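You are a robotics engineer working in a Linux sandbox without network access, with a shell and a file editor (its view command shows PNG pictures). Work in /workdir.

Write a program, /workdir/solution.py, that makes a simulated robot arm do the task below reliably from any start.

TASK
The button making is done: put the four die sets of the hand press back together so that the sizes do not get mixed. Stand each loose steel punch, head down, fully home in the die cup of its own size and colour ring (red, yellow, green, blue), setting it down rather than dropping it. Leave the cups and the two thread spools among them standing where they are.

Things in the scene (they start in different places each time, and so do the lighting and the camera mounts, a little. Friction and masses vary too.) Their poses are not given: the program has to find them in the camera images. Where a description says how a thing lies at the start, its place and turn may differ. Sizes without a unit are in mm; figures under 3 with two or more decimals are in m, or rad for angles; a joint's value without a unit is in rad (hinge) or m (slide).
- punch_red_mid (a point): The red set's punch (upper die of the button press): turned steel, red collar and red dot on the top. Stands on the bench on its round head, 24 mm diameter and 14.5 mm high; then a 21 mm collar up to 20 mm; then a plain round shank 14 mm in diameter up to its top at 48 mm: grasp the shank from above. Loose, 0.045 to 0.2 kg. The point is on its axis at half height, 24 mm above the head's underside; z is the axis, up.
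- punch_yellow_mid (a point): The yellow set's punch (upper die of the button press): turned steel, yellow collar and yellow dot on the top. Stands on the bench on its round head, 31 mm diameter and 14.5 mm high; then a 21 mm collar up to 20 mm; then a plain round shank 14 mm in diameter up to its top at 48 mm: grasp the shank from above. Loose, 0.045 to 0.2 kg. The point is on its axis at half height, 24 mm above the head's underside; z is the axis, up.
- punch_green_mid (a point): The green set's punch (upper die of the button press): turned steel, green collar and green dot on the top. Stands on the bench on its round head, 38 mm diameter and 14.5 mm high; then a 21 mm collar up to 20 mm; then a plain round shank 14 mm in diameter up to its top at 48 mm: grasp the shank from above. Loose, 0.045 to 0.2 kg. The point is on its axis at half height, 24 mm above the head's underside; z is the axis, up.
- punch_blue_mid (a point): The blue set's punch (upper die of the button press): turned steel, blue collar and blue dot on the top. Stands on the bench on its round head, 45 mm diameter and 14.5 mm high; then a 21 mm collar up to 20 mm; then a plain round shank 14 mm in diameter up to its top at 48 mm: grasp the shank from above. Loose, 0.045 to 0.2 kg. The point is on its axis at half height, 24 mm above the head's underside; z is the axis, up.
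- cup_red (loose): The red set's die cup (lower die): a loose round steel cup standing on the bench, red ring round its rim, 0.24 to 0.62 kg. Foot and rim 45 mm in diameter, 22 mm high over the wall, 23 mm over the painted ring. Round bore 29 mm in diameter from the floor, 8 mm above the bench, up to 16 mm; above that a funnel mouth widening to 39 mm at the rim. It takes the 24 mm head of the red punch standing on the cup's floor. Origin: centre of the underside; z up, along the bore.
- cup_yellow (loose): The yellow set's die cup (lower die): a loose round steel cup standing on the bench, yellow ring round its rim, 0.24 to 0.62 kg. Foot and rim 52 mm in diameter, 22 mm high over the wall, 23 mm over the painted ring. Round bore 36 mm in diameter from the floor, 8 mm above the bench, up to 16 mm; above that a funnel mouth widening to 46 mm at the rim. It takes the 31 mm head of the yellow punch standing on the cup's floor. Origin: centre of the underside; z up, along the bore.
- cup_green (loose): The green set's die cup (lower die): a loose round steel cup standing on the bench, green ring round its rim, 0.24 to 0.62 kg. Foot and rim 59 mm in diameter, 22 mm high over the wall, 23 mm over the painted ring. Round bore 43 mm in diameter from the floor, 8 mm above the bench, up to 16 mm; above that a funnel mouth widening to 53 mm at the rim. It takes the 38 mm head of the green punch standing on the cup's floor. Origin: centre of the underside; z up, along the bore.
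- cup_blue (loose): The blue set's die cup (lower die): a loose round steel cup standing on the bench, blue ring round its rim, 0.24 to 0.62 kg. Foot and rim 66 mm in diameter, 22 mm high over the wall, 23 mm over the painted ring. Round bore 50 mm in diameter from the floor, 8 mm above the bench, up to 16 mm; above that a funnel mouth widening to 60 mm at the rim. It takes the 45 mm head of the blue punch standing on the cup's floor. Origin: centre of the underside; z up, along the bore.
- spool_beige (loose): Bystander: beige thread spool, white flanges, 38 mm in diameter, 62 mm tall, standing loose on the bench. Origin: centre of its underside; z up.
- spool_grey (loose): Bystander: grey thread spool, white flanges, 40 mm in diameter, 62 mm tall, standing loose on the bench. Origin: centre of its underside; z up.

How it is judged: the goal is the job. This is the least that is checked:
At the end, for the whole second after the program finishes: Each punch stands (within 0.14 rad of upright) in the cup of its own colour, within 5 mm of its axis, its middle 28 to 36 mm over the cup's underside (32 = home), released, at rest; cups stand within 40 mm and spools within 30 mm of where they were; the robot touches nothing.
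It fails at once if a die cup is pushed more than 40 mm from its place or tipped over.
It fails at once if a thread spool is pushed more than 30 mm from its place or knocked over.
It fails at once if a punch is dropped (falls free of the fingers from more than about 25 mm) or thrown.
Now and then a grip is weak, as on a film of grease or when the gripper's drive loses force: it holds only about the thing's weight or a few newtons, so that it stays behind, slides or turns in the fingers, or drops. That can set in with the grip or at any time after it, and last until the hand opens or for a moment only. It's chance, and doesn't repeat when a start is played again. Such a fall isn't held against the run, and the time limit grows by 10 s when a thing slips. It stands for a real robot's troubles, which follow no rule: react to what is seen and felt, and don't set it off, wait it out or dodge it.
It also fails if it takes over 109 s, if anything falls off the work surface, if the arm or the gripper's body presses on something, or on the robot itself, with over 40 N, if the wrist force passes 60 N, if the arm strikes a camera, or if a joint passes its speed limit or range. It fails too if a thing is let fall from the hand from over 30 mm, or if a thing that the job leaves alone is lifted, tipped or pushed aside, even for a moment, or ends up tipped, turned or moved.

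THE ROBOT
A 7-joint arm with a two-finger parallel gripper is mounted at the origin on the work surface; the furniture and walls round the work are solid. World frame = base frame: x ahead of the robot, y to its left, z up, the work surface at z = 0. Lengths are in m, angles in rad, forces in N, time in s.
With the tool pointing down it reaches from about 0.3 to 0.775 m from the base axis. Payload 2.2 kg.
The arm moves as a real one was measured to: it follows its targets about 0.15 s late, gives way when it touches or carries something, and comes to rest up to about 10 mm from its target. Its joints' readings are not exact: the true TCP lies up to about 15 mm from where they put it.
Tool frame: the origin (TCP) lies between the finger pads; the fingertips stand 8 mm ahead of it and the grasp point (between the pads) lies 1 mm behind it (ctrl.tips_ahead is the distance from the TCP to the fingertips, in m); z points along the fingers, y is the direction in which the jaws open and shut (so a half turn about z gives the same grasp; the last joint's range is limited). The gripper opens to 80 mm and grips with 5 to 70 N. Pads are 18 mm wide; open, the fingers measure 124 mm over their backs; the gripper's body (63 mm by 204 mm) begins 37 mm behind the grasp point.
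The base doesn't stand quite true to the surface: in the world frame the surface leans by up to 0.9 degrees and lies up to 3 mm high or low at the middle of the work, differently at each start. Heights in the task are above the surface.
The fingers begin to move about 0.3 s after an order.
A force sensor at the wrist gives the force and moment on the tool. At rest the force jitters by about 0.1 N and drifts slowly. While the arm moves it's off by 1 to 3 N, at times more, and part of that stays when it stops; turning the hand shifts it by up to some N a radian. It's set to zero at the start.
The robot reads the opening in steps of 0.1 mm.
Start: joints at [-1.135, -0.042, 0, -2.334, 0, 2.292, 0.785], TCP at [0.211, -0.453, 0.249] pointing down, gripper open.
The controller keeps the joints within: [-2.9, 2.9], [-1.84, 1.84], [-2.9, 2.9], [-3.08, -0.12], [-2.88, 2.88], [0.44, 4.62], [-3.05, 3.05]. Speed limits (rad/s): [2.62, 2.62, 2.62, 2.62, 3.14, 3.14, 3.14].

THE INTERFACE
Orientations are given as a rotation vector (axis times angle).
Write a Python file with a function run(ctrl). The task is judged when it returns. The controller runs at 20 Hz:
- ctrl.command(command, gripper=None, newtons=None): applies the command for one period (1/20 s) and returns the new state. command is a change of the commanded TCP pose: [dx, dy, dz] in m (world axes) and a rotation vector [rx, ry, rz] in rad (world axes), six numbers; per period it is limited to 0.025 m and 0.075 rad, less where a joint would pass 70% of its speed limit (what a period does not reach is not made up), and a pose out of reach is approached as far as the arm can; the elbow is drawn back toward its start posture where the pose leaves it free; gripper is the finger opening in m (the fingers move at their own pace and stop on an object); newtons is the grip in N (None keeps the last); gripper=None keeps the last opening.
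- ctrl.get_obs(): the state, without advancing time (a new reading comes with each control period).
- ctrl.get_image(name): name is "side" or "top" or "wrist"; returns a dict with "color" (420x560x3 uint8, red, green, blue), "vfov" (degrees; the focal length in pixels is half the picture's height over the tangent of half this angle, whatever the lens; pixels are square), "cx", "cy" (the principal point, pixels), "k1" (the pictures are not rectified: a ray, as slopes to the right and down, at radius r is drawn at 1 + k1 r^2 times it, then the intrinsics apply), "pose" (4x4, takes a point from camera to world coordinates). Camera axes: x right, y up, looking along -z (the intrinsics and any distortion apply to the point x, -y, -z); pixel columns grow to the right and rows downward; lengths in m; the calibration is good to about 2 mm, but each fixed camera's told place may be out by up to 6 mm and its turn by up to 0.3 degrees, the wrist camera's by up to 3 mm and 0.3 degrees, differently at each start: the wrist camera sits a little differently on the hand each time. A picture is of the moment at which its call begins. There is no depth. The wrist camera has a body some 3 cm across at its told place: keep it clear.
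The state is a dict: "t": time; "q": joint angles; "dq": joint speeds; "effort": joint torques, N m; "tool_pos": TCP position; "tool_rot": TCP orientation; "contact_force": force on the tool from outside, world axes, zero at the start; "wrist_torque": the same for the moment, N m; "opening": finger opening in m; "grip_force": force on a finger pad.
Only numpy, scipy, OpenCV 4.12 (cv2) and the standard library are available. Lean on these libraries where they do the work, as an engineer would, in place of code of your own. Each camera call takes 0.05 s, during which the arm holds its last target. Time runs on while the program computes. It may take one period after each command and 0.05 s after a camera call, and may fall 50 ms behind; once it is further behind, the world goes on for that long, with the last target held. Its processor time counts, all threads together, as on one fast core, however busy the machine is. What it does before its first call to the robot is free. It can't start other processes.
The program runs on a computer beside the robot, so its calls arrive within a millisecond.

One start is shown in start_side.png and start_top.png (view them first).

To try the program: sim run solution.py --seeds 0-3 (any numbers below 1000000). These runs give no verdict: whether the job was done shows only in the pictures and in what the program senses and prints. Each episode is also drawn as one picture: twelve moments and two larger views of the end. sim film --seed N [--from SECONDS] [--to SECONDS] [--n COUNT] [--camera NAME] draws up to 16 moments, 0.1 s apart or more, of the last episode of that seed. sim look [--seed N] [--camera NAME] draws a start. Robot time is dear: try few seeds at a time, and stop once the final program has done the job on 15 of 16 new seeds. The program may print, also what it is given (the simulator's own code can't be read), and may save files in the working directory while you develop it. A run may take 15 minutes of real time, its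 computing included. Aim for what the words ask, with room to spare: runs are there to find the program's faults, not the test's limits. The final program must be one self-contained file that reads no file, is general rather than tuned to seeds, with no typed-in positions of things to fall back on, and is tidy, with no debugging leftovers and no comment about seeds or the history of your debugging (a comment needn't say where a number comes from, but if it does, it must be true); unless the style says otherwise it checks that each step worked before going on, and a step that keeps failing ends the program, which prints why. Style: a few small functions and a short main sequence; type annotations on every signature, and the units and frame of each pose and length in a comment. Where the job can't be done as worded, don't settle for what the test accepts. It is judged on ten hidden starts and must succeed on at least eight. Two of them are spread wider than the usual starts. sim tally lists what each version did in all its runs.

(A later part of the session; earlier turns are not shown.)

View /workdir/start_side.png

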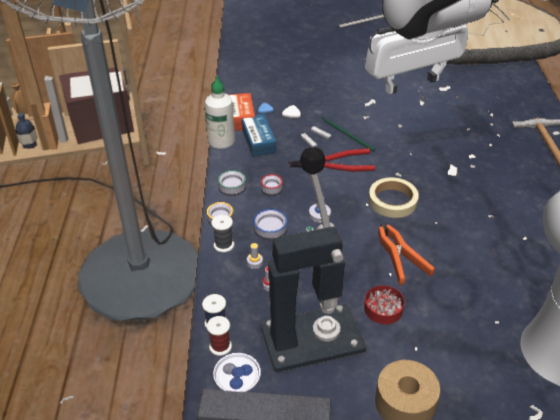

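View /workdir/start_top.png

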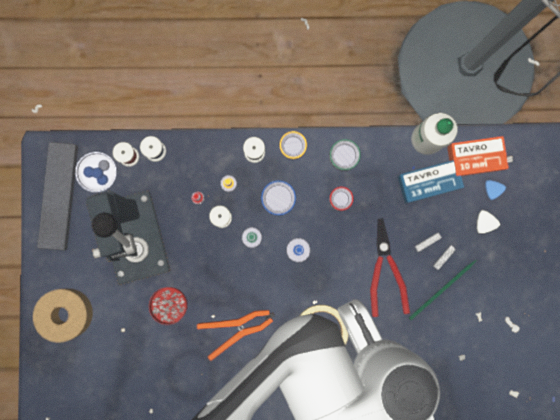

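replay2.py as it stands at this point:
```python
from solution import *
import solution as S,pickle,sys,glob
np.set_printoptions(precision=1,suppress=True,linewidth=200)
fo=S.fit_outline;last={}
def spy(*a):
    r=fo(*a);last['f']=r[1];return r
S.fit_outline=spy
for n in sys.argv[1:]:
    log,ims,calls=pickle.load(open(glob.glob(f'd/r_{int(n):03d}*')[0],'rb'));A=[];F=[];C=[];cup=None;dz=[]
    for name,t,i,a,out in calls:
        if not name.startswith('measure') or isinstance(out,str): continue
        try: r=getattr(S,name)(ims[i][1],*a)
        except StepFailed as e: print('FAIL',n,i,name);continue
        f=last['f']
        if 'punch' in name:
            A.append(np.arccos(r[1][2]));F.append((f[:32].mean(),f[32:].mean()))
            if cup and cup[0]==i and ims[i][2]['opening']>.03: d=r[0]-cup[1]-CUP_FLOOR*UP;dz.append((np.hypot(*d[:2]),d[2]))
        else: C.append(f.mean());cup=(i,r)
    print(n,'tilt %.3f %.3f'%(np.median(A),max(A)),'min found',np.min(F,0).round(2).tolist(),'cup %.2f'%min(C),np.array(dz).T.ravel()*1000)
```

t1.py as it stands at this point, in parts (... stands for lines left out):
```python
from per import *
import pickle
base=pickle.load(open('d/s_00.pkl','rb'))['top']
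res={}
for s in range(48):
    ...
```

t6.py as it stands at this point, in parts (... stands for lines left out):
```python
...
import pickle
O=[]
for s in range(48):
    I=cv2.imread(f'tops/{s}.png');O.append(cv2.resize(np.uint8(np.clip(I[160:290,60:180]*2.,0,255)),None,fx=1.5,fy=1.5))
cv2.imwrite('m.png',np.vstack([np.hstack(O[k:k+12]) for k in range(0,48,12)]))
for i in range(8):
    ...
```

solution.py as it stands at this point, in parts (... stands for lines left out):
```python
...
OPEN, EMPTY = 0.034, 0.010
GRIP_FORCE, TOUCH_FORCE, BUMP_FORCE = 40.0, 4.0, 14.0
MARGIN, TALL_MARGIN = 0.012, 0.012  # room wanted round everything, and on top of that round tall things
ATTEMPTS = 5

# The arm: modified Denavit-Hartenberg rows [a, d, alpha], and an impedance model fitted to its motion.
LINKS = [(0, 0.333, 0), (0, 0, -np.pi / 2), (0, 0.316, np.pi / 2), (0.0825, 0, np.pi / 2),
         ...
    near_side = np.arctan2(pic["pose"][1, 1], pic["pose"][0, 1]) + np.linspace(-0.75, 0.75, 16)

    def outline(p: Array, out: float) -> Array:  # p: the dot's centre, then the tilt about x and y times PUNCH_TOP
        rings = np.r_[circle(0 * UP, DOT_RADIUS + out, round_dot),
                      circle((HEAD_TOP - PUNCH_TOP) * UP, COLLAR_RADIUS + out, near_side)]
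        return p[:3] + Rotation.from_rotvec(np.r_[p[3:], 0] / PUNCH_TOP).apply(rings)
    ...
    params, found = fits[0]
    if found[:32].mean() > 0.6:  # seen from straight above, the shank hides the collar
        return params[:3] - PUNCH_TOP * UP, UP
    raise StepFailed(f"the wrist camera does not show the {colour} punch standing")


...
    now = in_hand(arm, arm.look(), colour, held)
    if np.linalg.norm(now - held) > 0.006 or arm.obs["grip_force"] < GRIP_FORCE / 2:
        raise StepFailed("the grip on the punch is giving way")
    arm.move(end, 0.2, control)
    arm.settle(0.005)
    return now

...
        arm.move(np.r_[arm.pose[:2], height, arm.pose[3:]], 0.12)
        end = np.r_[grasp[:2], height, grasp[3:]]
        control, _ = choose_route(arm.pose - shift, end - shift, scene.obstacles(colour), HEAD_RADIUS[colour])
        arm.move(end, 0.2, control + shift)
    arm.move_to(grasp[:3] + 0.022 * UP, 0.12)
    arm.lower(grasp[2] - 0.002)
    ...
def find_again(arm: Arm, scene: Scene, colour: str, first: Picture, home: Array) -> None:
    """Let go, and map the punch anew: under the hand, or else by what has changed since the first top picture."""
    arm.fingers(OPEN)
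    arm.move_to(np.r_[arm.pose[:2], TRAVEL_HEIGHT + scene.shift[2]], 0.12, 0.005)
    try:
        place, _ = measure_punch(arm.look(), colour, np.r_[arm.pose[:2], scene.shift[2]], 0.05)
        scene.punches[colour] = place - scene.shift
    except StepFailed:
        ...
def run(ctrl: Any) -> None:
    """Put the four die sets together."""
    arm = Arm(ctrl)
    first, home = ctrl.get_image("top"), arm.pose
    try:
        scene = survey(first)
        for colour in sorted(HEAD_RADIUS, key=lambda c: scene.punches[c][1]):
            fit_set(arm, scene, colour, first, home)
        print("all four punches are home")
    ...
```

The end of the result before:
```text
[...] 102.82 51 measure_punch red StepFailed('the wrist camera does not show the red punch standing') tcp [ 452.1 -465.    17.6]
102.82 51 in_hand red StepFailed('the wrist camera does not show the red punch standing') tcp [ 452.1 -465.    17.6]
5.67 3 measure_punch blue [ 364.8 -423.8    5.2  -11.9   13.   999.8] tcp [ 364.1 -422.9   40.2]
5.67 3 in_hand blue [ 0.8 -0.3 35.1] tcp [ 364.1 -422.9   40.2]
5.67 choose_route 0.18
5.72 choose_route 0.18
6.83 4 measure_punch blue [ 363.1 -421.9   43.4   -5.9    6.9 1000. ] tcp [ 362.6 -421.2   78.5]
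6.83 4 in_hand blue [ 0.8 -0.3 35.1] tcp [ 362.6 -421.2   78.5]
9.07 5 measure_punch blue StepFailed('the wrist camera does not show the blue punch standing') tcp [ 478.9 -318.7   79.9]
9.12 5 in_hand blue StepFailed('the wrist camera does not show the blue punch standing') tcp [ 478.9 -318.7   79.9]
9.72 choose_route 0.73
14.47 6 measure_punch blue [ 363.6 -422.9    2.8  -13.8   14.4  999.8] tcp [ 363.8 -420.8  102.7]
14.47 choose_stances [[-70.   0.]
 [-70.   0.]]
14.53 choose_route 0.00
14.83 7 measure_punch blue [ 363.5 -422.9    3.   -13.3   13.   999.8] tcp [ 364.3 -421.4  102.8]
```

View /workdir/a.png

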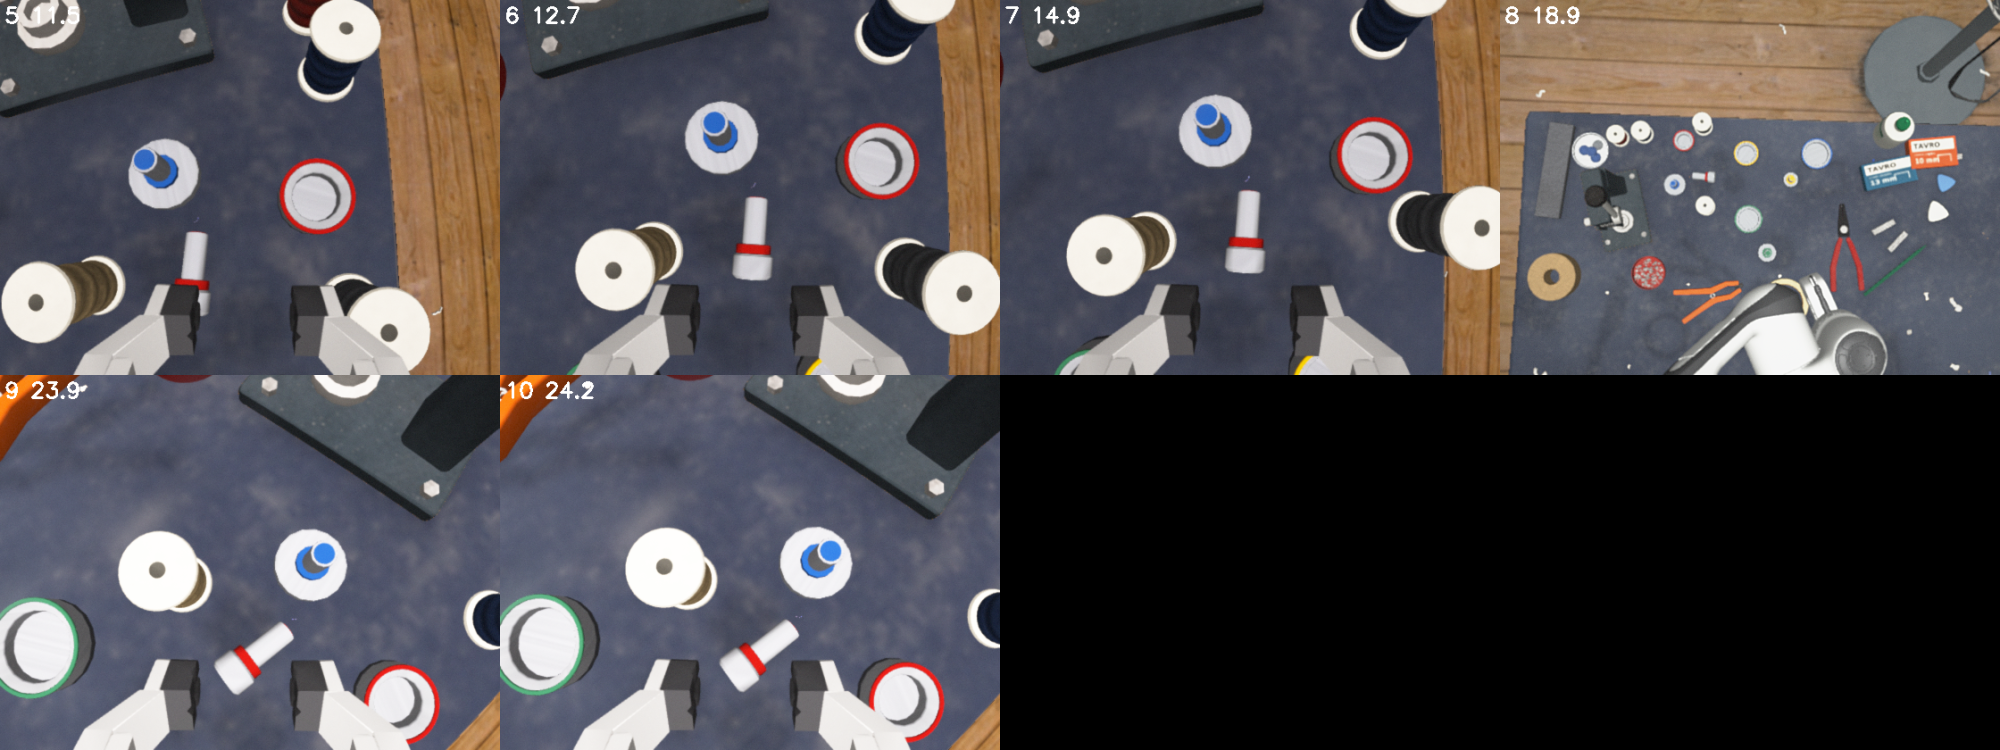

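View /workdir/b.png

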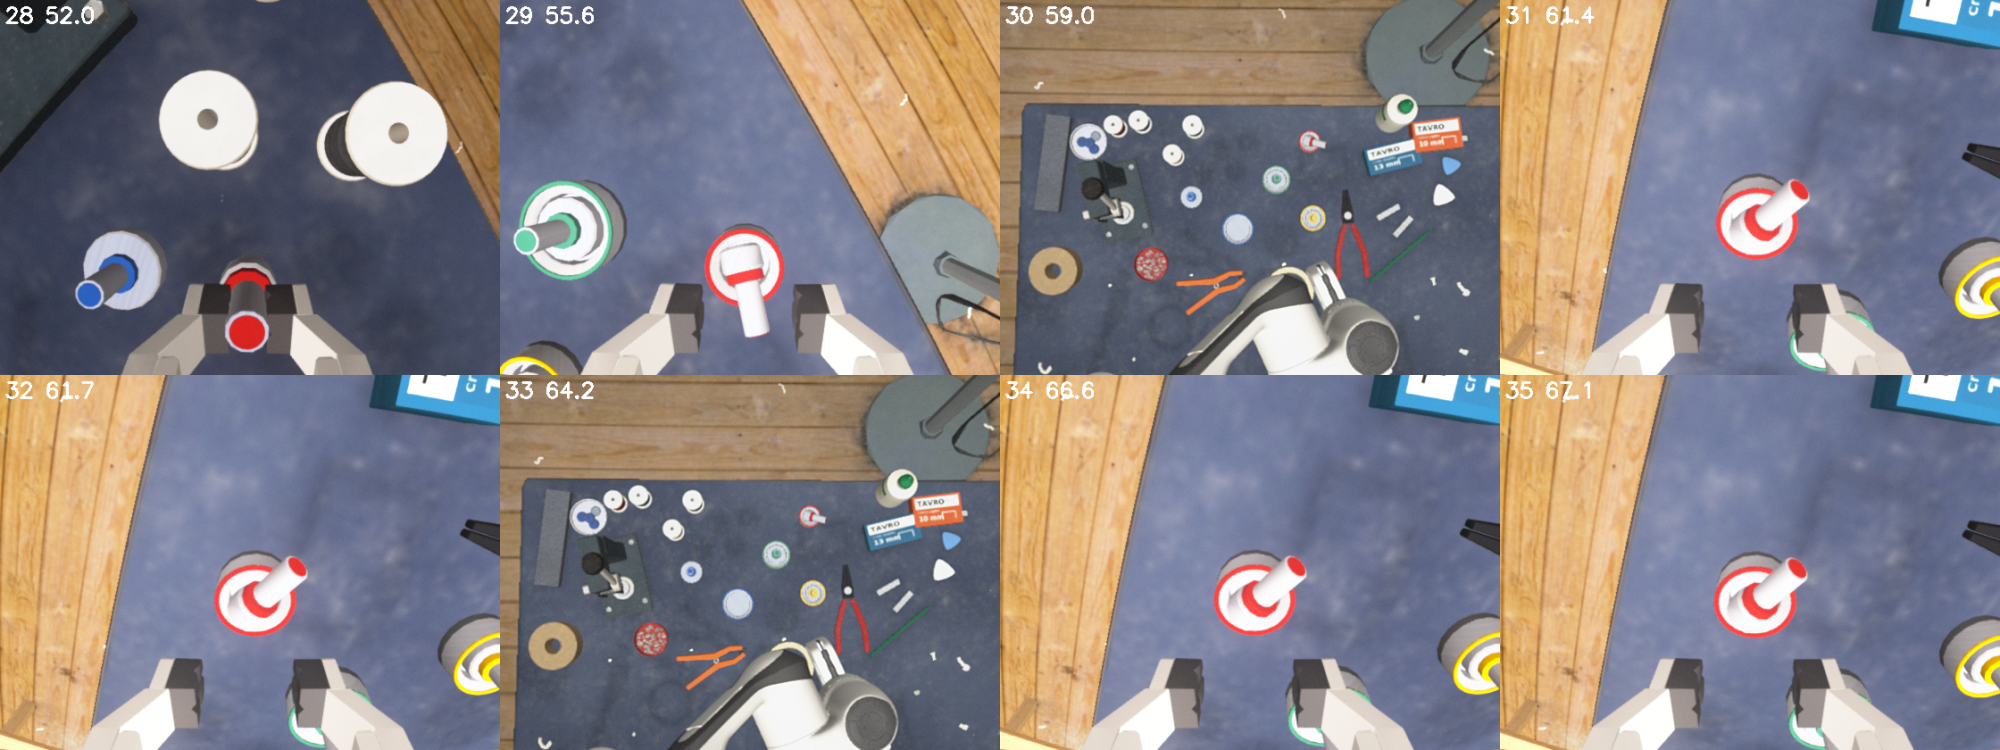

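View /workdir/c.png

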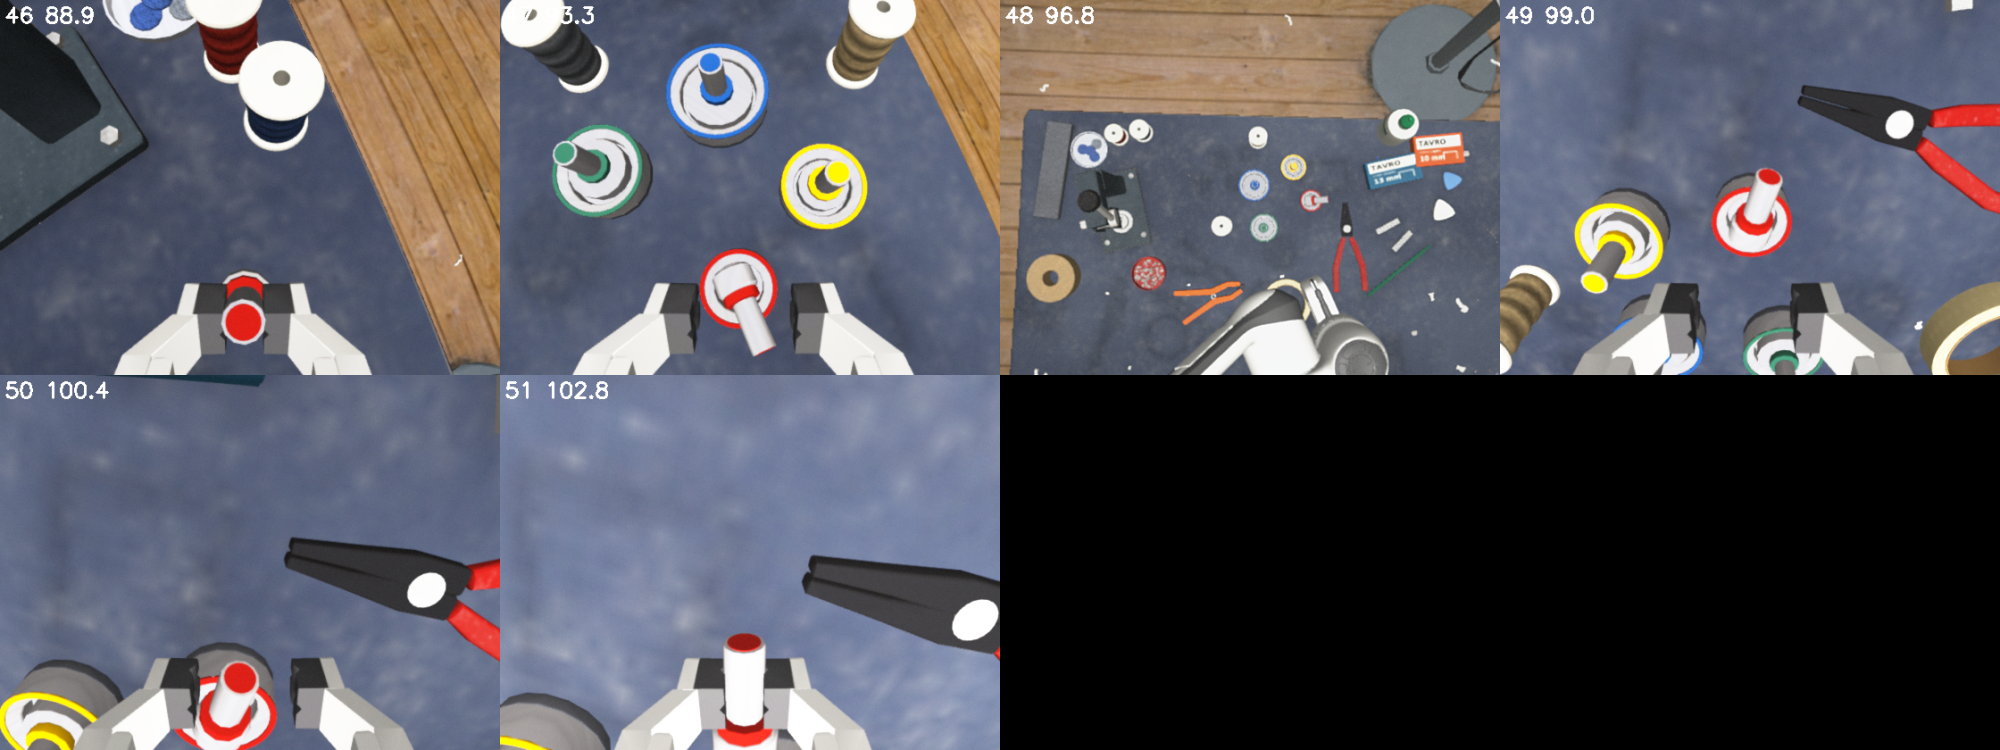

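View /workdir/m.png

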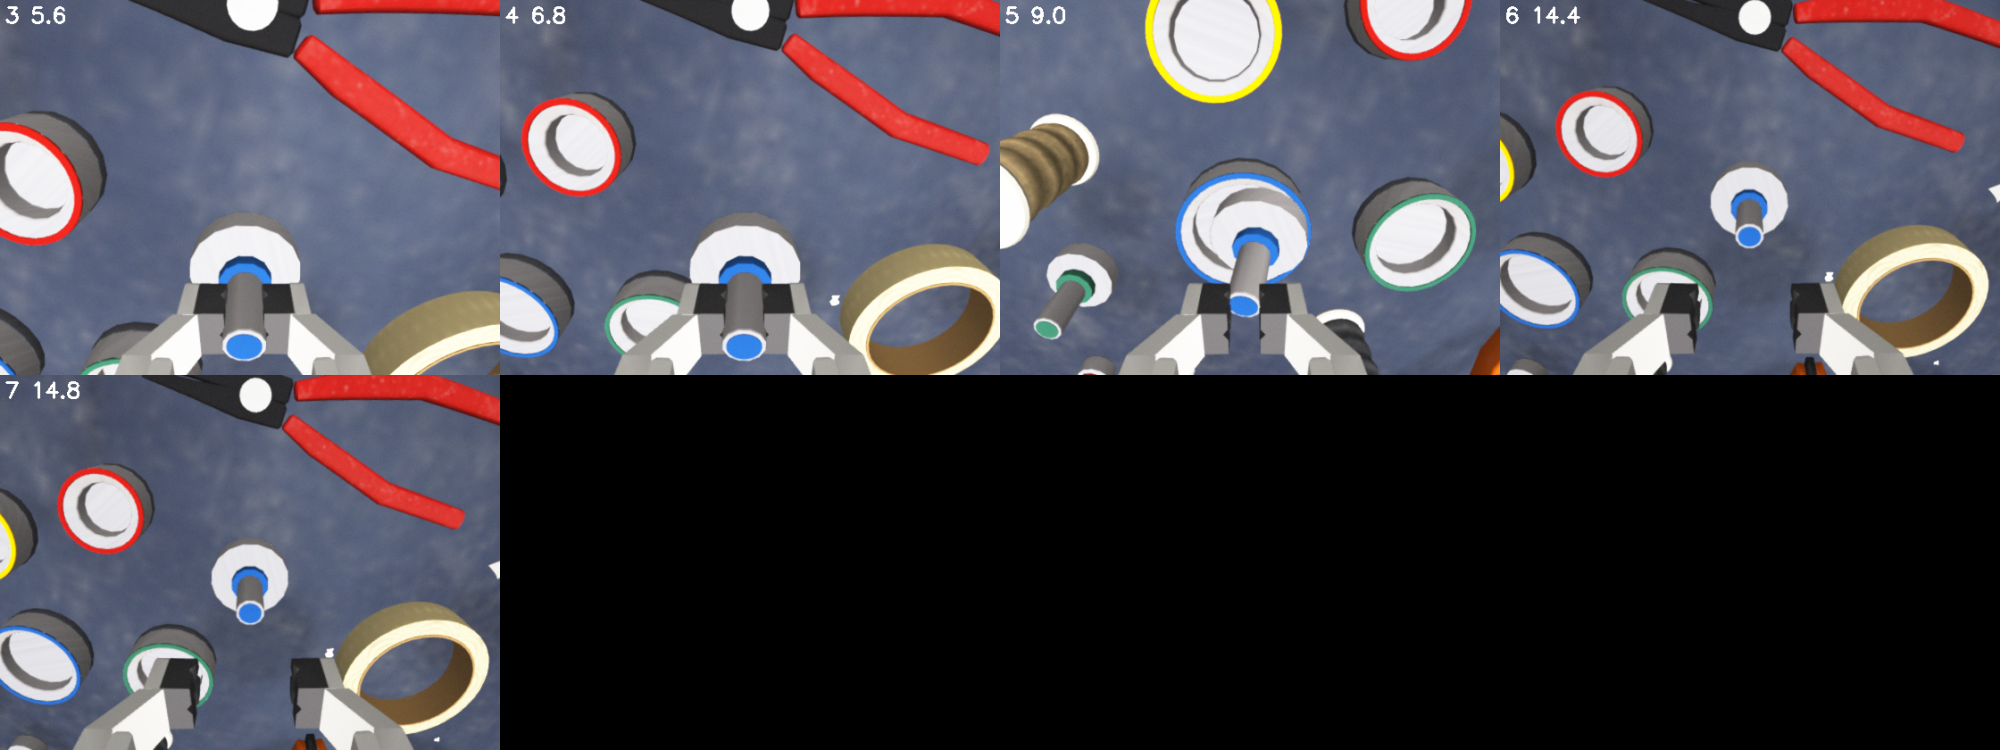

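```bash
cd /workdir; python3 - <<'E'
s=open('solution.py').read()
def sub(a,b):
    global s
    assert a in s,a
    s=s.replace(a,b)
def rep(a,b,new):
    global s
    i=s.index(a);j=s.index(b,i) if b else len(s);s=s[:i]+new+s[j:]
rep("    fits = []\n","    raise StepFailed(f\"the wrist camera does not show the {colour} punch standing",'''    without_collar = None
    for tilt in [np.zeros(3), *circle(np.zeros(3), 0.014, np.arange(8) * np.pi / 4)]:
        params, found = fit_outline(pic, unshaded, outline, np.r_[points[row, column], tilt[:2]], lambda p: 100 * p[3:])
        if found[:32].mean() < 0.7 or abs(params[2] - PUNCH_TOP - guess[2]) > 0.014 + 0.3 * reach:
            continue
        if found[32:].mean() > 0.8:
            axis = Rotation.from_rotvec(np.r_[params[3:], 0] / PUNCH_TOP).apply(UP)
            return params[:3] - PUNCH_TOP * axis, axis
        if not tilt.any():
            without_collar = params[:3] - PUNCH_TOP * UP, UP
    if without_collar:  # seen from straight above, the shank hides the collar
        return without_collar
''')
sub("circle(0 * UP, DOT_RADIUS","circle(np.zeros(3), DOT_RADIUS")
sub("    arm.move(end, 0.2, control)\n","    arm.move(end, CARRY_SPEED, control)\n")
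sub("arm.move(end, 0.2, control + shift)","arm.move(end, CARRY_SPEED, control + shift)")
sub("ATTEMPTS = 5\n","CARRY_SPEED = 0.14  # m/s\nATTEMPTS = 4\n")
sub('''    arm.move_to(np.r_[arm.pose[:2], TRAVEL_HEIGHT + scene.shift[2]], 0.12, 0.005)
''','''    arm.move_to(np.r_[arm.pose[:2], TRAVEL_HEIGHT + scene.shift[2]], 0.12, 0.005)
    arm.fingers(0.06)  # out of the camera's way
''')
sub('''    first, home = ctrl.get_image("top"), arm.pose
    try:
        scene = survey(first)
''','''    home = np.r_[Rotation.from_euler("z", -0.2).apply(arm.pose[:3]), arm.pose[3:]]  # out of the top camera's way
    try:
        arm.move(home, 0.3)
        arm.settle(0.01)
        first = ctrl.get_image("top")
        scene = survey(first)
''')
open('solution.py','w').write(s)
E
cat > t10.py <<'E'
from solution import *
import solution as S,pickle,glob
base=pickle.load(open('d/s_00.pkl','rb'))['top'];R={}
bp=S.best_peak
def spy(pic,score,h,name):
    m=cv2.GaussianBlur(score,(0,0),.8);L=[]
    for i in range(2):
        _,v,_,p=cv2.minMaxLoc(m);L.append(v);cv2.circle(m,p,14,0,-1)
    R.setdefault(name,[]).append(L);return bp(pic,score,h,name)
S.best_peak=spy
for s in range(48): survey(dict(base,color=cv2.imread(f'tops/{s}.png')[:,:,::-1].copy()))
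for k,v in R.items(): v=np.array(v);print(k,v[:,0].min().round(2),v[:,1].max().round(2))
E
python3 t10.py; python3 replay2.py 15 17 18 12 10; cat solution.py
```

```text
red cup 0.77 0.17
red punch 0.71 0.45
yellow cup 0.77 0.29
yellow punch 0.72 0.13
green cup 0.63 0.14
green punch 0.8 0.37
blue cup 0.42 0.23
blue punch 0.54 0.27
FAIL 15 5 measure_punch
FAIL 15 6 measure_punch
"""Stand each steel punch in the die cup of its own colour.

The top camera maps the bench, the wrist camera guides the last centimetres and
the force sensor ends each set-down. Beside the hand press the hand leans about
its jaw axis, so that the forearm stays clear of the lever.

Lengths are in m, angles in rad, forces in N. Frames (z up in the first two):
  map    the world as the top camera sees it, with the bench at z = 0
  arm    the world as the joint readings and the wrist camera give it
  tool   origin at the TCP, z along the fingers, y across the jaws, x to the camera
A pose is [x, y, z, yaw, lean]: the TCP, the heading of tool x, and the turn about
the jaw axis that raises the camera's side. A thing's place is its underside's centre.
"""
from collections import deque
from dataclasses import dataclass
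from typing import Any, Callable

import cv2
import numpy as np
from scipy.ndimage import gaussian_filter1d
from scipy.optimize import least_squares
from scipy.spatial.transform import Rotation

Array = np.ndarray
Picture = dict[str, Any]
UP = np.array([0.0, 0.0, 1.0])
PERIOD = 0.05  # s

# Sizes in m; heights are above the thing's own underside.
HEAD_RADIUS = {"red": 0.012, "yellow": 0.0155, "green": 0.019, "blue": 0.0225}
CUP_RADIUS = {colour: radius + 0.0105 for colour, radius in HEAD_RADIUS.items()}
HEAD_TOP, PUNCH_TOP, DOT_RADIUS, COLLAR_RADIUS = 0.0145, 0.048, 0.0055, 0.01035
CUP_FLOOR, CUP_TOP = 0.008, 0.023
SPOOL_RADIUS, SPOOL_TOP = 0.020, 0.062
BOTTLE_RADIUS, BOTTLE_CAP, BOTTLE_TOP = 0.028, 0.16, 0.18
KNOB_HEIGHT = 0.37
# The press as columns [x, y, radius, height]; x and y from its lever's knob, along map axes.
PRESS = np.array([[0, 0, 0.018, 0.39], [-0.015, -0.005, 0.012, 0.33], [-0.028, 0.008, 0.032, 0.245],
                  [0.005, 0.026, 0.030, 0.238], [0.040, 0.037, 0.031, 0.238]])
FULL_PAINT = {"red": 130, "yellow": 170, "green": 50, "blue": 90}  # paint() of a painted face, at least

# TCP heights above the punch's underside, and finger openings, in m.
GRASP_HEIGHT, CLOSE_LOOK_HEIGHT, TRAVEL_HEIGHT = 0.037, 0.068, 0.10
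CARRY_LIFTS = (0.040, 0.075)  # underside above the bench: clear of cups, clear of spools
HOVER = CUP_TOP + 0.006  # underside above the bench while lining up
OPEN, EMPTY = 0.034, 0.010
GRIP_FORCE, TOUCH_FORCE, BUMP_FORCE = 40.0, 4.0, 14.0
MARGIN, TALL_MARGIN = 0.012, 0.012  # room wanted round everything, and on top of that round tall things
CARRY_SPEED = 0.14  # m/s
ATTEMPTS = 4

# The arm: modified Denavit-Hartenberg rows [a, d, alpha], and an impedance model fitted to its motion.
LINKS = [(0, 0.333, 0), (0, 0, -np.pi / 2), (0, 0.316, np.pi / 2), (0.0825, 0, np.pi / 2),
         (-0.0825, 0.384, -np.pi / 2), (0, 0, np.pi / 2), (0.088, 0, np.pi / 2)]
TOOL_LENGTH, TOOL_TURN = 0.2112, Rotation.from_euler("z", -np.pi / 4).as_matrix()  # from the last link's frame
POSTURE = np.array([-1.135, -0.042, 0, -2.334, 0, 2.292, 0.785])
DRAWN = np.array([0, 1, 1, 1, 1, 1, 0])  # the joints that the controller draws toward POSTURE
JOINT_STIFFNESS = np.diag([40.0, 30, 50, 25, 35, 25, 10])  # N m / rad
TOOL_STIFFNESS = np.diag([750.0, 750, 750, 15, 15, 15])  # N / m, N m / rad
JOINT_FRICTION = np.array([0.6, 1.3, 0.9, 0.6, 0.8, 1.1, 0.3])  # N m; on the low side, as too much makes the arm hunt
# Balls [x, y, z, radius] round the forearm, in the fifth link's frame.
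FOREARM = np.array([[0, 0, 0, 0.055], [0, 0.078, 0, 0.055], [0, 0.083, -0.055, 0.045], [0, 0.075, -0.11, 0.045],
                    [0, 0.055, -0.16, 0.052], [0, 0.015, -0.21, 0.062]])


class StepFailed(Exception):
    """A step did not work; the message says why."""


# ---------------------------------------------------------------- pictures

def focal(pic: Picture) -> float:
    """Focal length in pixels."""
    return pic["color"].shape[0] / 2 / np.tan(np.radians(pic["vfov"] / 2))


def project(pic: Picture, points: Array) -> Array:
    """Pixels [..., 2] of world points [..., 3]."""
    local = (points - pic["pose"][:3, 3]) @ pic["pose"][:3, :3]
    slope = local[..., :2] * [1, -1] / -local[..., 2:]
    bend = 1 + pic["k1"] * np.minimum((slope ** 2).sum(-1, keepdims=True), 2.0)
    return slope * bend * focal(pic) + [pic["cx"], pic["cy"]]


def unproject(pic: Picture, pixel: Array, height: float) -> Array:
    """World [x, y] at which the pixel's ray passes world z = height."""
    matrix = np.array([[focal(pic), 0, pic["cx"]], [0, focal(pic), pic["cy"]], [0, 0, 1]])
    right, down = cv2.undistortPoints(np.float64([[pixel]]), matrix, np.array([pic["k1"], 0, 0, 0])).ravel()
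    ray, eye = pic["pose"][:3, :3] @ [right, -down, -1], pic["pose"][:3, 3]
    return (eye + ray * (height - eye[2]) / ray[2])[:2]


def paint(pic: Picture, colour: str) -> Array:
    """How strongly each pixel shows the colour, in grey levels; about 0 on steel."""
    r, g, b = cv2.split(pic["color"].astype(np.float32))
    if colour == "red":
        return r - g - 1.5 * np.maximum(g - b, 0)
    if colour == "yellow":
        return np.minimum(r, g) - b
    return g - np.maximum(r, (r + b) / 2) if colour == "green" else b - np.maximum(r, (r + g) / 2)


def sample(image: Array, pixels: Array) -> Array:
    """The image's values at pixels [rows, columns, 2]."""
    return cv2.remap(image, pixels.astype(np.float32), None, cv2.INTER_LINEAR, borderMode=cv2.BORDER_REPLICATE)


def band(image: Array, scale: float, inner: float, outer: float) -> Array:
    """Mean of the image over an annulus (radii in m, scale in pixels per m) about every pixel."""
    size = int(outer * scale) + 1
    distance = np.hypot(*np.mgrid[-size:size + 1, -size:size + 1])
    kernel = np.clip(outer * scale - distance + 0.5, 0, 1)
    if inner:
        kernel *= np.clip(distance - inner * scale + 0.5, 0, 1)
    return cv2.filter2D(image, -1, np.float32(kernel / kernel.sum()))


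def unit(image: Array) -> Array:
    """The image clipped to 0..1."""
    return np.clip(image, 0, 1)


# ---------------------------------------------------------------- the map, from the top camera

@dataclass
class Scene:
    """Places [x, y, z] in the map frame; columns are rows of [x, y, radius, height]."""
    cups: dict[str, Array]
    punches: dict[str, Array]
    bystanders: Array  # columns
    shift: Array  # arm frame less map frame, as last measured

    def obstacles(self, colour: str) -> Array:
        """Columns for everything except the punch of this colour."""
        rows = [[*place[:2], CUP_RADIUS[c], CUP_TOP] for c, place in self.cups.items()]
        for c, (x, y, z) in self.punches.items():
            if c != colour:
                rows += [[x, y, HEAD_RADIUS[c], z + HEAD_TOP], [x, y, 0.008, z + PUNCH_TOP]]
        return np.r_[rows, self.bystanders]


def peaks(pic: Picture, score: Array, height: float, least: float) -> list[Array]:
    """Map places under the score's peaks, best first, for a feature at the given height."""
    score, places = cv2.GaussianBlur(score, (0, 0), 0.8), []
    while (best := cv2.minMaxLoc(score))[1] > least:
        places.append(np.r_[unproject(pic, best[3], height), 0.0])
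        cv2.circle(score, best[3], 14, 0, -1)
    return places


def best_peak(pic: Picture, score: Array, height: float, name: str) -> Array:
    """Map place of the one thing that the score picks out."""
    places = peaks(pic, score, height, 0.4)
    if not places:
        raise StepFailed(f"the top camera does not show the {name}")
    return places[0]


def find_set(pic: Picture, colour: str) -> tuple[Array, Array]:
    """Map places of a cup (painted ring round a light disc) and its punch (painted core in a light disc)."""
    scale, rim, head = focal(pic) / (pic["pose"][2, 3] - CUP_TOP), CUP_RADIUS[colour], HEAD_RADIUS[colour]
    grey = pic["color"].min(2).astype(np.float32)
    light, tint = unit((grey - np.median(grey)) / 70), paint(pic, colour) / (0.4 * FULL_PAINT[colour])
    solid = np.maximum(light, unit(tint * 0.7))
    beside = np.maximum(band(tint, scale, 0, rim - 0.007), band(tint, scale, rim + 0.003, rim + 0.007))
    cup = (unit(band(tint, scale, rim - 0.003, rim) - beside)
           * unit(band(light, scale, 0, rim - 0.005) - band(light, scale, rim + 0.002, rim + 0.006)))
    punch = (unit(band(tint, scale, 0, 0.009) - np.maximum(band(tint, scale, 0.013, 0.019), 0))
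             * unit(band(solid, scale, head - 0.006, head - 0.001) - band(solid, scale, head + 0.002, head + 0.007)))
    return best_peak(pic, cup, CUP_TOP, f"{colour} cup"), best_peak(pic, punch, 0.02, f"{colour} punch")


def find_bystanders(pic: Picture, dies: list[Array]) -> Array:
    """Map columns for the spools (white discs), the press (warm black knob) and the glue bottle (green cap)."""
    spool, knob, cap = focal(pic) / (pic["pose"][2, 3] - np.array([SPOOL_TOP, KNOB_HEIGHT, BOTTLE_CAP]))
    r, g, b = cv2.split(cv2.blur(pic["color"].astype(np.float32), (3, 3)) + 1)
    white = unit((pic["color"].min(2).astype(np.float32) - 150) / 50)
    black = unit((0.9 - np.maximum(r, b) / np.median(b)) / 0.2)
    warm = np.clip((r - g) / (r + g) / 0.04, -1.5, 1.5)
    green = unit(paint(pic, "green") / 30) * unit((110 - r) / 40)
    spools = peaks(pic, band(white, spool, 0.005, 0.018) - band(white, spool, 0.023, 0.028), SPOOL_TOP, 0.6)
    presses = peaks(pic, band(black, knob, 0, 0.016) ** 2 * (band(warm, knob, 0, 0.015) - band(warm, knob, 0.019, 0.025)),
                    KNOB_HEIGHT, 0.4)
    bottles = peaks(pic, band(green, cap, 0, 0.010) * unit(2 * band(white, cap, 0.015, 0.022)), BOTTLE_CAP, 0.4)
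    rows = [[*place[:2], SPOOL_RADIUS, SPOOL_TOP] for place in spools
            if np.linalg.norm(dies - place, axis=1).min() > 0.025]
    for x, y, _ in presses[:1]:
        rows += list(PRESS + [x, y, TALL_MARGIN, 0])
    rows += [[x, y, BOTTLE_RADIUS + TALL_MARGIN, BOTTLE_TOP] for x, y, _ in bottles]
    return np.reshape(rows, (-1, 4))


def survey(pic: Picture) -> Scene:
    """Map the bench from one top picture."""
    cups, punches = {}, {}
    for colour in HEAD_RADIUS:
        cups[colour], punches[colour] = find_set(pic, colour)
    return Scene(cups, punches, find_bystanders(pic, [*cups.values(), *punches.values()]), np.zeros(3))


# ---------------------------------------------------------------- close measurement, from the wrist camera

def circle(centre: Array, radius: float, angles: Array) -> Array:
    """Points of a level circle."""
    return centre + radius * np.c_[np.cos(angles), np.sin(angles), 0 * angles]


def level_view(pic: Picture, image: Array, centre: Array, reach: float) -> tuple[Array, Array]:
    """The image redrawn at 1 mm a pixel on the level plane about centre (arm frame), and each pixel's point."""
    y, x = np.mgrid[-reach:reach:0.001, -reach:reach:0.001]
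    points = centre + np.dstack([x, y, 0 * x])
    return sample(image, project(pic, points)), points


def fit_outline(pic: Picture, image: Array, outline: Callable[[Array, float], Array], params: Array,
                prior: Callable[[Array], Array]) -> tuple[Array, Array]:
    """Fit outline(params, outward offset) to the edges of the paint; gives params and which points found an edge.

    prior(params) adds residuals in pixels that steady what the picture leaves open.
    """
    for reach in (6, 4, 3):  # pixels
        pixels = project(pic, outline(params, 0.0))
        normals = project(pic, outline(params, 1e-4)) - pixels
        normals /= np.linalg.norm(normals, axis=1, keepdims=True)
        steps = np.arange(-reach, reach + 0.1, 0.25)
        profiles = sample(image, pixels[:, None] + normals[:, None] * steps[:, None])
        fall = -4 * gaussian_filter1d(profiles, 3, axis=1, order=1, mode="nearest")
        peak = fall.max(1)
        weights = np.maximum(fall - 0.6 * peak[:, None], 0) * (abs(steps - steps[fall.argmax(1), None]) < 1.5) + 1e-9
        edges = pixels + normals * (weights @ steps / weights.sum(1))[:, None]
        strong = peak > max(0.2 * np.percentile(peak, 90), 6)
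        fit = least_squares(lambda p: np.r_[((project(pic, outline(p, 0.0)) - edges) * normals).sum(1) * strong, prior(p)],
                            params, loss="cauchy", f_scale=0.4, x_scale=1e-3, max_nfev=8)
        params = fit.x
    return params, strong & (abs(fit.fun[:len(strong)]) < 0.9)


def measure_cup(pic: Picture, colour: str, guess: Array) -> Array:
    """Place of the cup (arm frame) from its painted ring, whose size gives the range."""
    image, rim, eye = paint(pic, colour), CUP_RADIUS[colour], pic["pose"][:3, 3]
    view, points = level_view(pic, unit(image / FULL_PAINT[colour]), guess + CUP_TOP * UP, 0.065)
    sizes = np.linspace(0.88, 1.12, 9)
    scores = np.array([band(view, 1000, r - 0.001, r + 0.001) - band(view, 1000, r - 0.005, r - 0.003)
                       for r in sizes * (rim - 0.0015)])
    size, row, column = np.unravel_index(scores[:, 35:-35, 35:-35].argmax(), scores[:, 35:-35, 35:-35].shape)
    start = eye + (points[row + 35, column + 35] - eye) / sizes[size] - CUP_TOP * UP
    angles = np.linspace(0, 2 * np.pi, 48, endpoint=False)

    def outline(place: Array, out: float) -> Array:
        centre = place + CUP_TOP * UP
        return np.r_[circle(centre, rim - 0.0028 - out, angles), circle(centre, rim - 0.0002 + out, angles)]

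    place, found = fit_outline(pic, image, outline, start, lambda p: 100 * (p[2:] - guess[2]))
    if found.mean() < 0.18 or np.linalg.norm(place - guess) > 0.045:
        raise StepFailed(f"the wrist camera does not show the {colour} cup")
    return place


def measure_punch(pic: Picture, colour: str, guess: Array, reach: float = 0.03) -> tuple[Array, Array]:
    """Place and axis of a standing punch (arm frame) from the dot on its top and the foot of its collar."""
    image = paint(pic, colour)
    view, points = level_view(pic, unit(image / FULL_PAINT[colour]), guess + PUNCH_TOP * UP, reach + 0.008)
    column, row = cv2.minMaxLoc(band(view, 1000, 0, 0.0045) - band(view, 1000, 0.006, 0.008))[3]
    unshaded = image * 220 / np.maximum(pic["color"].max(2), 50)  # so that the collar's side matches its top
    round_dot = np.linspace(0, 2 * np.pi, 32, endpoint=False)
    near_side = np.arctan2(pic["pose"][1, 1], pic["pose"][0, 1]) + np.linspace(-0.75, 0.75, 16)

    def outline(p: Array, out: float) -> Array:  # p: the dot's centre, then the tilt about x and y times PUNCH_TOP
        rings = np.r_[circle(np.zeros(3), DOT_RADIUS + out, round_dot),
                      circle((HEAD_TOP - PUNCH_TOP) * UP, COLLAR_RADIUS + out, near_side)]
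        return p[:3] + Rotation.from_rotvec(np.r_[p[3:], 0] / PUNCH_TOP).apply(rings)

    without_collar = None
    for tilt in [np.zeros(3), *circle(np.zeros(3), 0.014, np.arange(8) * np.pi / 4)]:
< truncated lines 285-389 >
...ve(start: Array, control: Array, end: Array, share: Array) -> Array:
    """Poses along a quadratic Bezier curve."""
    return (1 - share) ** 2 * start + 2 * share * (1 - share) * control + share ** 2 * end


def drop_risk(paths: Array, columns: Array, load_radius: float) -> Array:
    """Penalty [n] for carrying along paths [n, k, 5] over things, or beyond the patch on which the dies stand."""
    places = paths[..., None, :2]
    over = (np.linalg.norm(places - columns[:, :2], axis=-1) < columns[:, 2] + load_radius).any(2)
    patch = np.r_[columns[columns[:, 3] < SPOOL_TOP, :2], paths[:, 0, :2]]
    beyond = np.maximum(patch.min(0) - places, places - patch.max(0)).clip(0)
    return 0.5 * over.mean(1) + 30 * beyond.max((1, 2, 3))


def choose_route(start: Array, end: Array, columns: Array, load_radius: float = 0.0) -> tuple[Array, float]:
    """Control pose of the roomiest short curve between two poses, and its penalty."""
    detours = [[0, 0]] + [[r * np.cos(a), r * np.sin(a)] for r in (0.05, 0.11, 0.18) for a in np.arange(8) * np.pi / 4]
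    middle = (start + end) / 2
    controls = np.array([np.r_[middle[:2] + detour, timing[2:]] for timing in (middle, start, end) for detour in detours])
    paths = curve(start, controls[:, None], end, np.linspace(0, 1, 22)[1:-1, None])
    penalty = crowding(paths, columns, load_radius)
    total = penalty.max(1) + penalty.mean(1) + np.linalg.norm((controls - middle) * [1, 1, 1, 0.1, 0.1], axis=1)
    if load_radius:
        total += drop_risk(paths, columns, load_radius)
    return controls[total.argmin()], float(total.min())


# ---------------------------------------------------------------- motion, in the arm frame

class Arm:
    """Drives the TCP along smooth paths, making up for the friction and sag of the joints."""

    def __init__(self, ctrl: Any) -> None:
        self.ctrl, self.obs = ctrl, ctrl.get_obs()
        self.sent = self.obs["tool_pos"].copy(), self.turn()
        self.pose = np.r_[self.obs["tool_pos"], self.turn().as_euler("ZYX")[0], 0.0]  # where the TCP should be
        self.history = deque([self.pose] * 5, maxlen=5)  # the oldest is where the lagging arm is due by now
        self.sag, self.trim = np.zeros(6), np.zeros(6)  # added to the pose: position, rotation vector
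        self.slide = np.zeros(7)  # the way each joint is being moved, -1 to 1
        self.holding = False

    def turn(self) -> Rotation:
        """Measured tool orientation."""
        return Rotation.from_rotvec(self.obs["tool_rot"])

    def correction(self) -> Array:
        """Offset to the pose that overcomes each joint's friction the way it must go, plus PI feedback."""
        jacobian, due, last = kinematics(self.obs["q"][None])[2][0], self.history[0], self.history[-2]
        error = np.r_[due[:3] - self.obs["tool_pos"], (orientation(due) * self.turn().inv()).as_rotvec()]
        motion = np.r_[self.pose[:3] - last[:3], (orientation(self.pose) * orientation(last).inv()).as_rotvec()]
        slow = np.linalg.norm((self.pose - due) * [1, 1, 1, 0.2, 0.2]) < 0.01
        drift = 0.027 * DRAWN * (POSTURE - self.obs["q"])
        wanted = drift + np.linalg.pinv(jacobian) @ (motion + 0.08 * slow * error - jacobian @ drift)
        self.slide = np.clip(self.slide + wanted / 0.001, -1, 1)
        self.sag = self.sag + 0.04 * error if slow else 0.9 * self.sag
        stiffness = JOINT_STIFFNESS + jacobian.T @ TOOL_STIFFNESS @ jacobian
        return jacobian @ np.linalg.solve(stiffness, JOINT_FRICTION * self.slide) + 0.2 * error + self.sag

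    def step(self, pose: Array, correcting: bool = True, **grip: float) -> None:
        """Aim at the pose for one period."""
        self.pose = pose
        self.history.append(pose)
        if correcting:
            self.trim = self.correction()
        position, turn = pose[:3] + self.trim[:3], Rotation.from_rotvec(self.trim[3:]) * orientation(pose)
        change = np.r_[position - self.sent[0], (turn * self.sent[1].inv()).as_rotvec()]
        change /= max(1, np.linalg.norm(change[:3]) / 0.024, np.linalg.norm(change[3:]) / 0.072)
        self.sent = self.sent[0] + change[:3], Rotation.from_rotvec(change[3:]) * self.sent[1]
        self.obs = self.ctrl.command(change, **grip)
        if self.holding and self.obs["opening"] < EMPTY:
            self.holding = False
            raise StepFailed("the punch slipped out of the fingers")

    def move(self, end: Array, speed: float, control: Array | None = None) -> None:
        """Move to a pose at a peak speed in m/s, straight or on a curve; back off from anything hit."""
        start, rest = self.pose, self.obs["contact_force"]
        control = (start + end) / 2 if control is None else control
        legs = abs(control - start) + abs(end - control)
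        seconds = max(1.5 * np.linalg.norm(legs[:3]) / speed, 1.5 * legs[3] / 1.1, 1.5 * legs[4] / 0.6,
                      np.sqrt(6 * np.linalg.norm(legs[:3]) / 0.6), 0.15)
        for t in np.linspace(0, 1, int(seconds / PERIOD) + 2)[1:]:
            self.step(curve(start, control, end, t * t * (3 - 2 * t)))
            if np.linalg.norm(self.obs["contact_force"] - rest) > BUMP_FORCE:
                self.step(self.history[0], correcting=False)
                raise StepFailed("the hand bumped into something")

    def move_to(self, position: Array, speed: float = 0.2, tolerance: float = 0.003) -> None:
        """Move the TCP straight to a position and wait until it stands there."""
        self.move(np.r_[position, self.pose[3:]], speed)
        self.settle(tolerance)

    def settle(self, tolerance: float) -> None:
        """Wait, for at most 1.2 s, until the TCP stands within the tolerance of its pose."""
        for _ in range(24):
            before = self.obs["tool_pos"]
            self.step(self.pose)
            if (np.linalg.norm(self.obs["tool_pos"] - self.pose[:3]) < tolerance
                    and np.linalg.norm(self.obs["tool_pos"] - before) < 0.0004):
                return

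    def lower(self, lowest: float) -> None:
        """Descend slowly until something bears on the hand or the TCP reaches z = lowest."""
        rest = self.obs["contact_force"][2]
        while self.obs["tool_pos"][2] > lowest and self.pose[2] > lowest - 0.008:
            self.step(self.pose - [0, 0, 0.022 * PERIOD, 0, 0])
            if self.obs["contact_force"][2] - rest > TOUCH_FORCE:
                break
        self.pose = np.r_[self.pose[:2], self.obs["tool_pos"][2], self.pose[3:]]

    def fingers(self, opening: float) -> None:
        """Open or shut the fingers and wait until they stop."""
        self.holding = False
        for count in range(30):
            before = self.obs["opening"]
            self.step(self.pose, correcting=False, gripper=opening, newtons=GRIP_FORCE)
            if abs(self.obs["opening"] - opening) < 0.003 or count > 8 and abs(self.obs["opening"] - before) < 0.0002:
                return

    def look(self) -> Picture:
        """A wrist picture, with self.obs of the same moment."""
        self.obs = self.ctrl.get_obs()
        return self.ctrl.get_image("wrist")


# ---------------------------------------------------------------- the job

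def travel(arm: Arm, scene: Scene, end: Array, columns: Array) -> None:
    """Take the empty hand to a pose in the map frame."""
    shift = np.r_[scene.shift, 0, 0]
    if arm.pose[2] < TRAVEL_HEIGHT + shift[2] - 0.01:
        arm.move(np.r_[arm.pose[:2], TRAVEL_HEIGHT + shift[2], arm.pose[3:]], 0.2)
    control, _ = choose_route(arm.pose - shift, end, columns)
    arm.step(arm.pose, gripper=OPEN)
    arm.move(end + shift, 0.35, control + shift)
    arm.settle(0.006)


def pick(arm: Arm, scene: Scene, colour: str) -> Array:
    """Grasp the punch under the hand by its shank; gives its place in the tool frame."""
    place, _ = measure_punch(arm.look(), colour, scene.punches[colour] + scene.shift)
    arm.move_to(place + CLOSE_LOOK_HEIGHT * UP, tolerance=0.003)
    place, axis = measure_punch(arm.look(), colour, place, 0.01)
    scene.shift = place - scene.punches[colour]
    arm.move_to(place + GRASP_HEIGHT * axis, 0.1, 0.0015)
    arm.fingers(0.0)
    if not EMPTY < arm.obs["opening"] < 0.017:
        raise StepFailed(f"the fingers stopped at {1000 * arm.obs['opening']:.1f} mm, not on the shank")
    arm.holding = True
    return in_hand(arm, arm.look(), colour, arm.turn().inv().apply(place - arm.obs["tool_pos"]))


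def in_hand(arm: Arm, pic: Picture, colour: str, guess: Array) -> Array:
    """Place of the held punch in the tool frame, as is the guess."""
    place, _ = measure_punch(pic, colour, arm.obs["tool_pos"] + arm.turn().apply(guess), 0.015)
    return arm.turn().inv().apply(place - arm.obs["tool_pos"])


def carry(arm: Arm, scene: Scene, colour: str, stance: Array, held: Array) -> Array:
    """Carry the punch over its cup, low if there is a way; gives its place in the tool frame."""
    shift, columns, routes = np.r_[scene.shift, 0, 0], scene.obstacles(colour), []
    for lift in CARRY_LIFTS:
        start = np.r_[(arm.pose - shift)[:2], lift + GRASP_HEIGHT, arm.pose[3:]]
        end = np.r_[scene.cups[colour][:2], lift + GRASP_HEIGHT, stance]
        control, penalty = choose_route(start, end, columns, HEAD_RADIUS[colour])
        routes.append((penalty + 10 * lift, start + shift, control + shift, end + shift))
    _, start, control, end = min(routes, key=lambda route: route[0])
    arm.move_to(start[:3], 0.12, 0.005)
    now = in_hand(arm, arm.look(), colour, held)
    if np.linalg.norm(now - held) > 0.006 or arm.obs["grip_force"] < GRIP_FORCE / 2:
        raise StepFailed("the grip on the punch is giving way")
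    arm.move(end, CARRY_SPEED, control)
    arm.settle(0.005)
    return now


def seat(arm: Arm, scene: Scene, colour: str, held: Array) -> Array:
    """Line the punch up with its cup, set it down and let go; gives the cup's place in the arm frame."""
    cup = scene.cups[colour] + scene.shift
    for looks_left in (2, 1, 0):
        pic = arm.look()
        held, cup = in_hand(arm, pic, colour, held), measure_cup(pic, colour, cup)
        target = cup + HOVER * UP - arm.turn().apply(held)
        if not looks_left or np.all(abs(target - arm.obs["tool_pos"]) < [0.002, 0.002, 0.004]):
            break
        arm.move_to(target, 0.12, 0.0015)
    scene.shift = cup - scene.cups[colour]
    arm.move(np.r_[target[:2], arm.pose[2:]], 0.05)
    arm.lower(target[2] - HOVER + CUP_FLOOR - 0.004)
    arm.fingers(OPEN)
    return cup


def check_seated(arm: Arm, colour: str, cup: Array) -> None:
    """Rise, and see that the punch stands upright on the floor of the cup (place in the arm frame)."""
    arm.move_to(np.r_[arm.pose[:2], cup[2] + 0.085], 0.1, 0.005)
    pic = arm.look()
    cup = measure_cup(pic, colour, cup)
    place, axis = measure_punch(pic, colour, cup + CUP_FLOOR * UP, 0.015)
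    off, tilt = place - cup - CUP_FLOOR * UP, np.arccos(axis[2])
    report = f"{1000 * np.hypot(*off[:2]):.1f} mm off the axis, {1000 * off[2]:+.1f} mm high, tilted {tilt:.2f} rad"
    if np.hypot(*off[:2]) > 0.0045 or not -0.007 < off[2] < 0.004 or tilt > 0.12:
        raise StepFailed(f"the punch is not home: {report}")
    print(f"{colour}: home at {arm.obs['t']:.0f} s, {report}")


def transfer(arm: Arm, scene: Scene, colour: str) -> None:
    """One try at putting a punch into its cup."""
    columns = scene.obstacles(colour)
    at_punch, at_cup = choose_stances(scene.punches[colour], scene.cups[colour], columns, arm.pose[3])
    travel(arm, scene, np.r_[scene.punches[colour][:2], TRAVEL_HEIGHT, at_punch], columns)
    held = pick(arm, scene, colour)
    grasp = arm.pose
    try:
        cup = seat(arm, scene, colour, carry(arm, scene, colour, at_cup, held))
    except StepFailed:
        if arm.holding:
            put_back(arm, scene, colour, grasp)
        raise
    check_seated(arm, colour, cup)
    scene.punches[colour] = scene.cups[colour] + CUP_FLOOR * UP


def put_back(arm: Arm, scene: Scene, colour: str, grasp: Array) -> None:
    """Set the held punch down at the pose (arm frame) where it was grasped."""
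    if np.linalg.norm((arm.pose - grasp)[:2]) > 0.005:
        shift, height = np.r_[scene.shift, 0, 0], CARRY_LIFTS[-1] + GRASP_HEIGHT + scene.shift[2]
        arm.move(np.r_[arm.pose[:2], height, arm.pose[3:]], 0.12)
        end = np.r_[grasp[:2], height, grasp[3:]]
        control, _ = choose_route(arm.pose - shift, end - shift, scene.obstacles(colour), HEAD_RADIUS[colour])
        arm.move(end, CARRY_SPEED, control + shift)
    arm.move_to(grasp[:3] + 0.022 * UP, 0.12)
    arm.lower(grasp[2] - 0.002)
    arm.fingers(OPEN)


def find_again(arm: Arm, scene: Scene, colour: str, first: Picture, home: Array) -> None:
    """Let go, and map the punch anew: under the hand, or else by what has changed since the first top picture."""
    arm.fingers(OPEN)
    arm.move_to(np.r_[arm.pose[:2], TRAVEL_HEIGHT + scene.shift[2]], 0.12, 0.005)
    arm.fingers(0.06)  # out of the camera's way
    try:
        place, _ = measure_punch(arm.look(), colour, np.r_[arm.pose[:2], scene.shift[2]], 0.05)
        scene.punches[colour] = place - scene.shift
    except StepFailed:
        travel(arm, scene, home - np.r_[scene.shift, 0, 0], scene.obstacles(colour))
        pic = arm.ctrl.get_image("top")
        gain = (paint(pic, colour) - np.maximum(paint(first, colour), 0)) / (0.4 * FULL_PAINT[colour])
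        for place in peaks(pic, band(gain, focal(pic) / pic["pose"][2, 3], 0, 0.008), 0.02, 0.25)[:1]:
            scene.punches[colour] = place


def fit_set(arm: Arm, scene: Scene, colour: str, first: Picture, home: Array) -> None:
    """Put a punch into its cup, trying again after a slip or a miss."""
    for _ in range(ATTEMPTS):
        try:
            return transfer(arm, scene, colour)
        except StepFailed as why:
            if arm.holding:
                raise StepFailed(f"the {colour} punch cannot be put down: {why}") from why
            print(f"{colour}: {why} (at {arm.obs['t']:.1f} s)")
            find_again(arm, scene, colour, first, home)
    raise StepFailed(f"the {colour} punch is not in its cup after {ATTEMPTS} tries")


def run(ctrl: Any) -> None:
    """Put the four die sets together."""
    arm = Arm(ctrl)
    home = np.r_[Rotation.from_euler("z", -0.2).apply(arm.pose[:3]), arm.pose[3:]]  # out of the top camera's way
    try:
        arm.move(home, 0.3)
        arm.settle(0.01)
        first = ctrl.get_image("top")
        scene = survey(first)
        for colour in sorted(HEAD_RADIUS, key=lambda c: scene.punches[c][1]):
            fit_set(arm, scene, colour, first, home)
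        print("all four punches are home")
    except StepFailed as why:
        print(f"stopped: {why}")
Traceback (most recent call last):
  File "/workdir/replay2.py", line 19, in <module>
    print(n,'tilt %.3f %.3f'%(np.median(A),max(A)),'min found',np.min(F,0).round(2).tolist(),'cup %.2f'%min(C),np.array(dz).T.ravel()*1000)
                                                                                                        ~~~^^^
ValueError: min() iterable argument is empty
```

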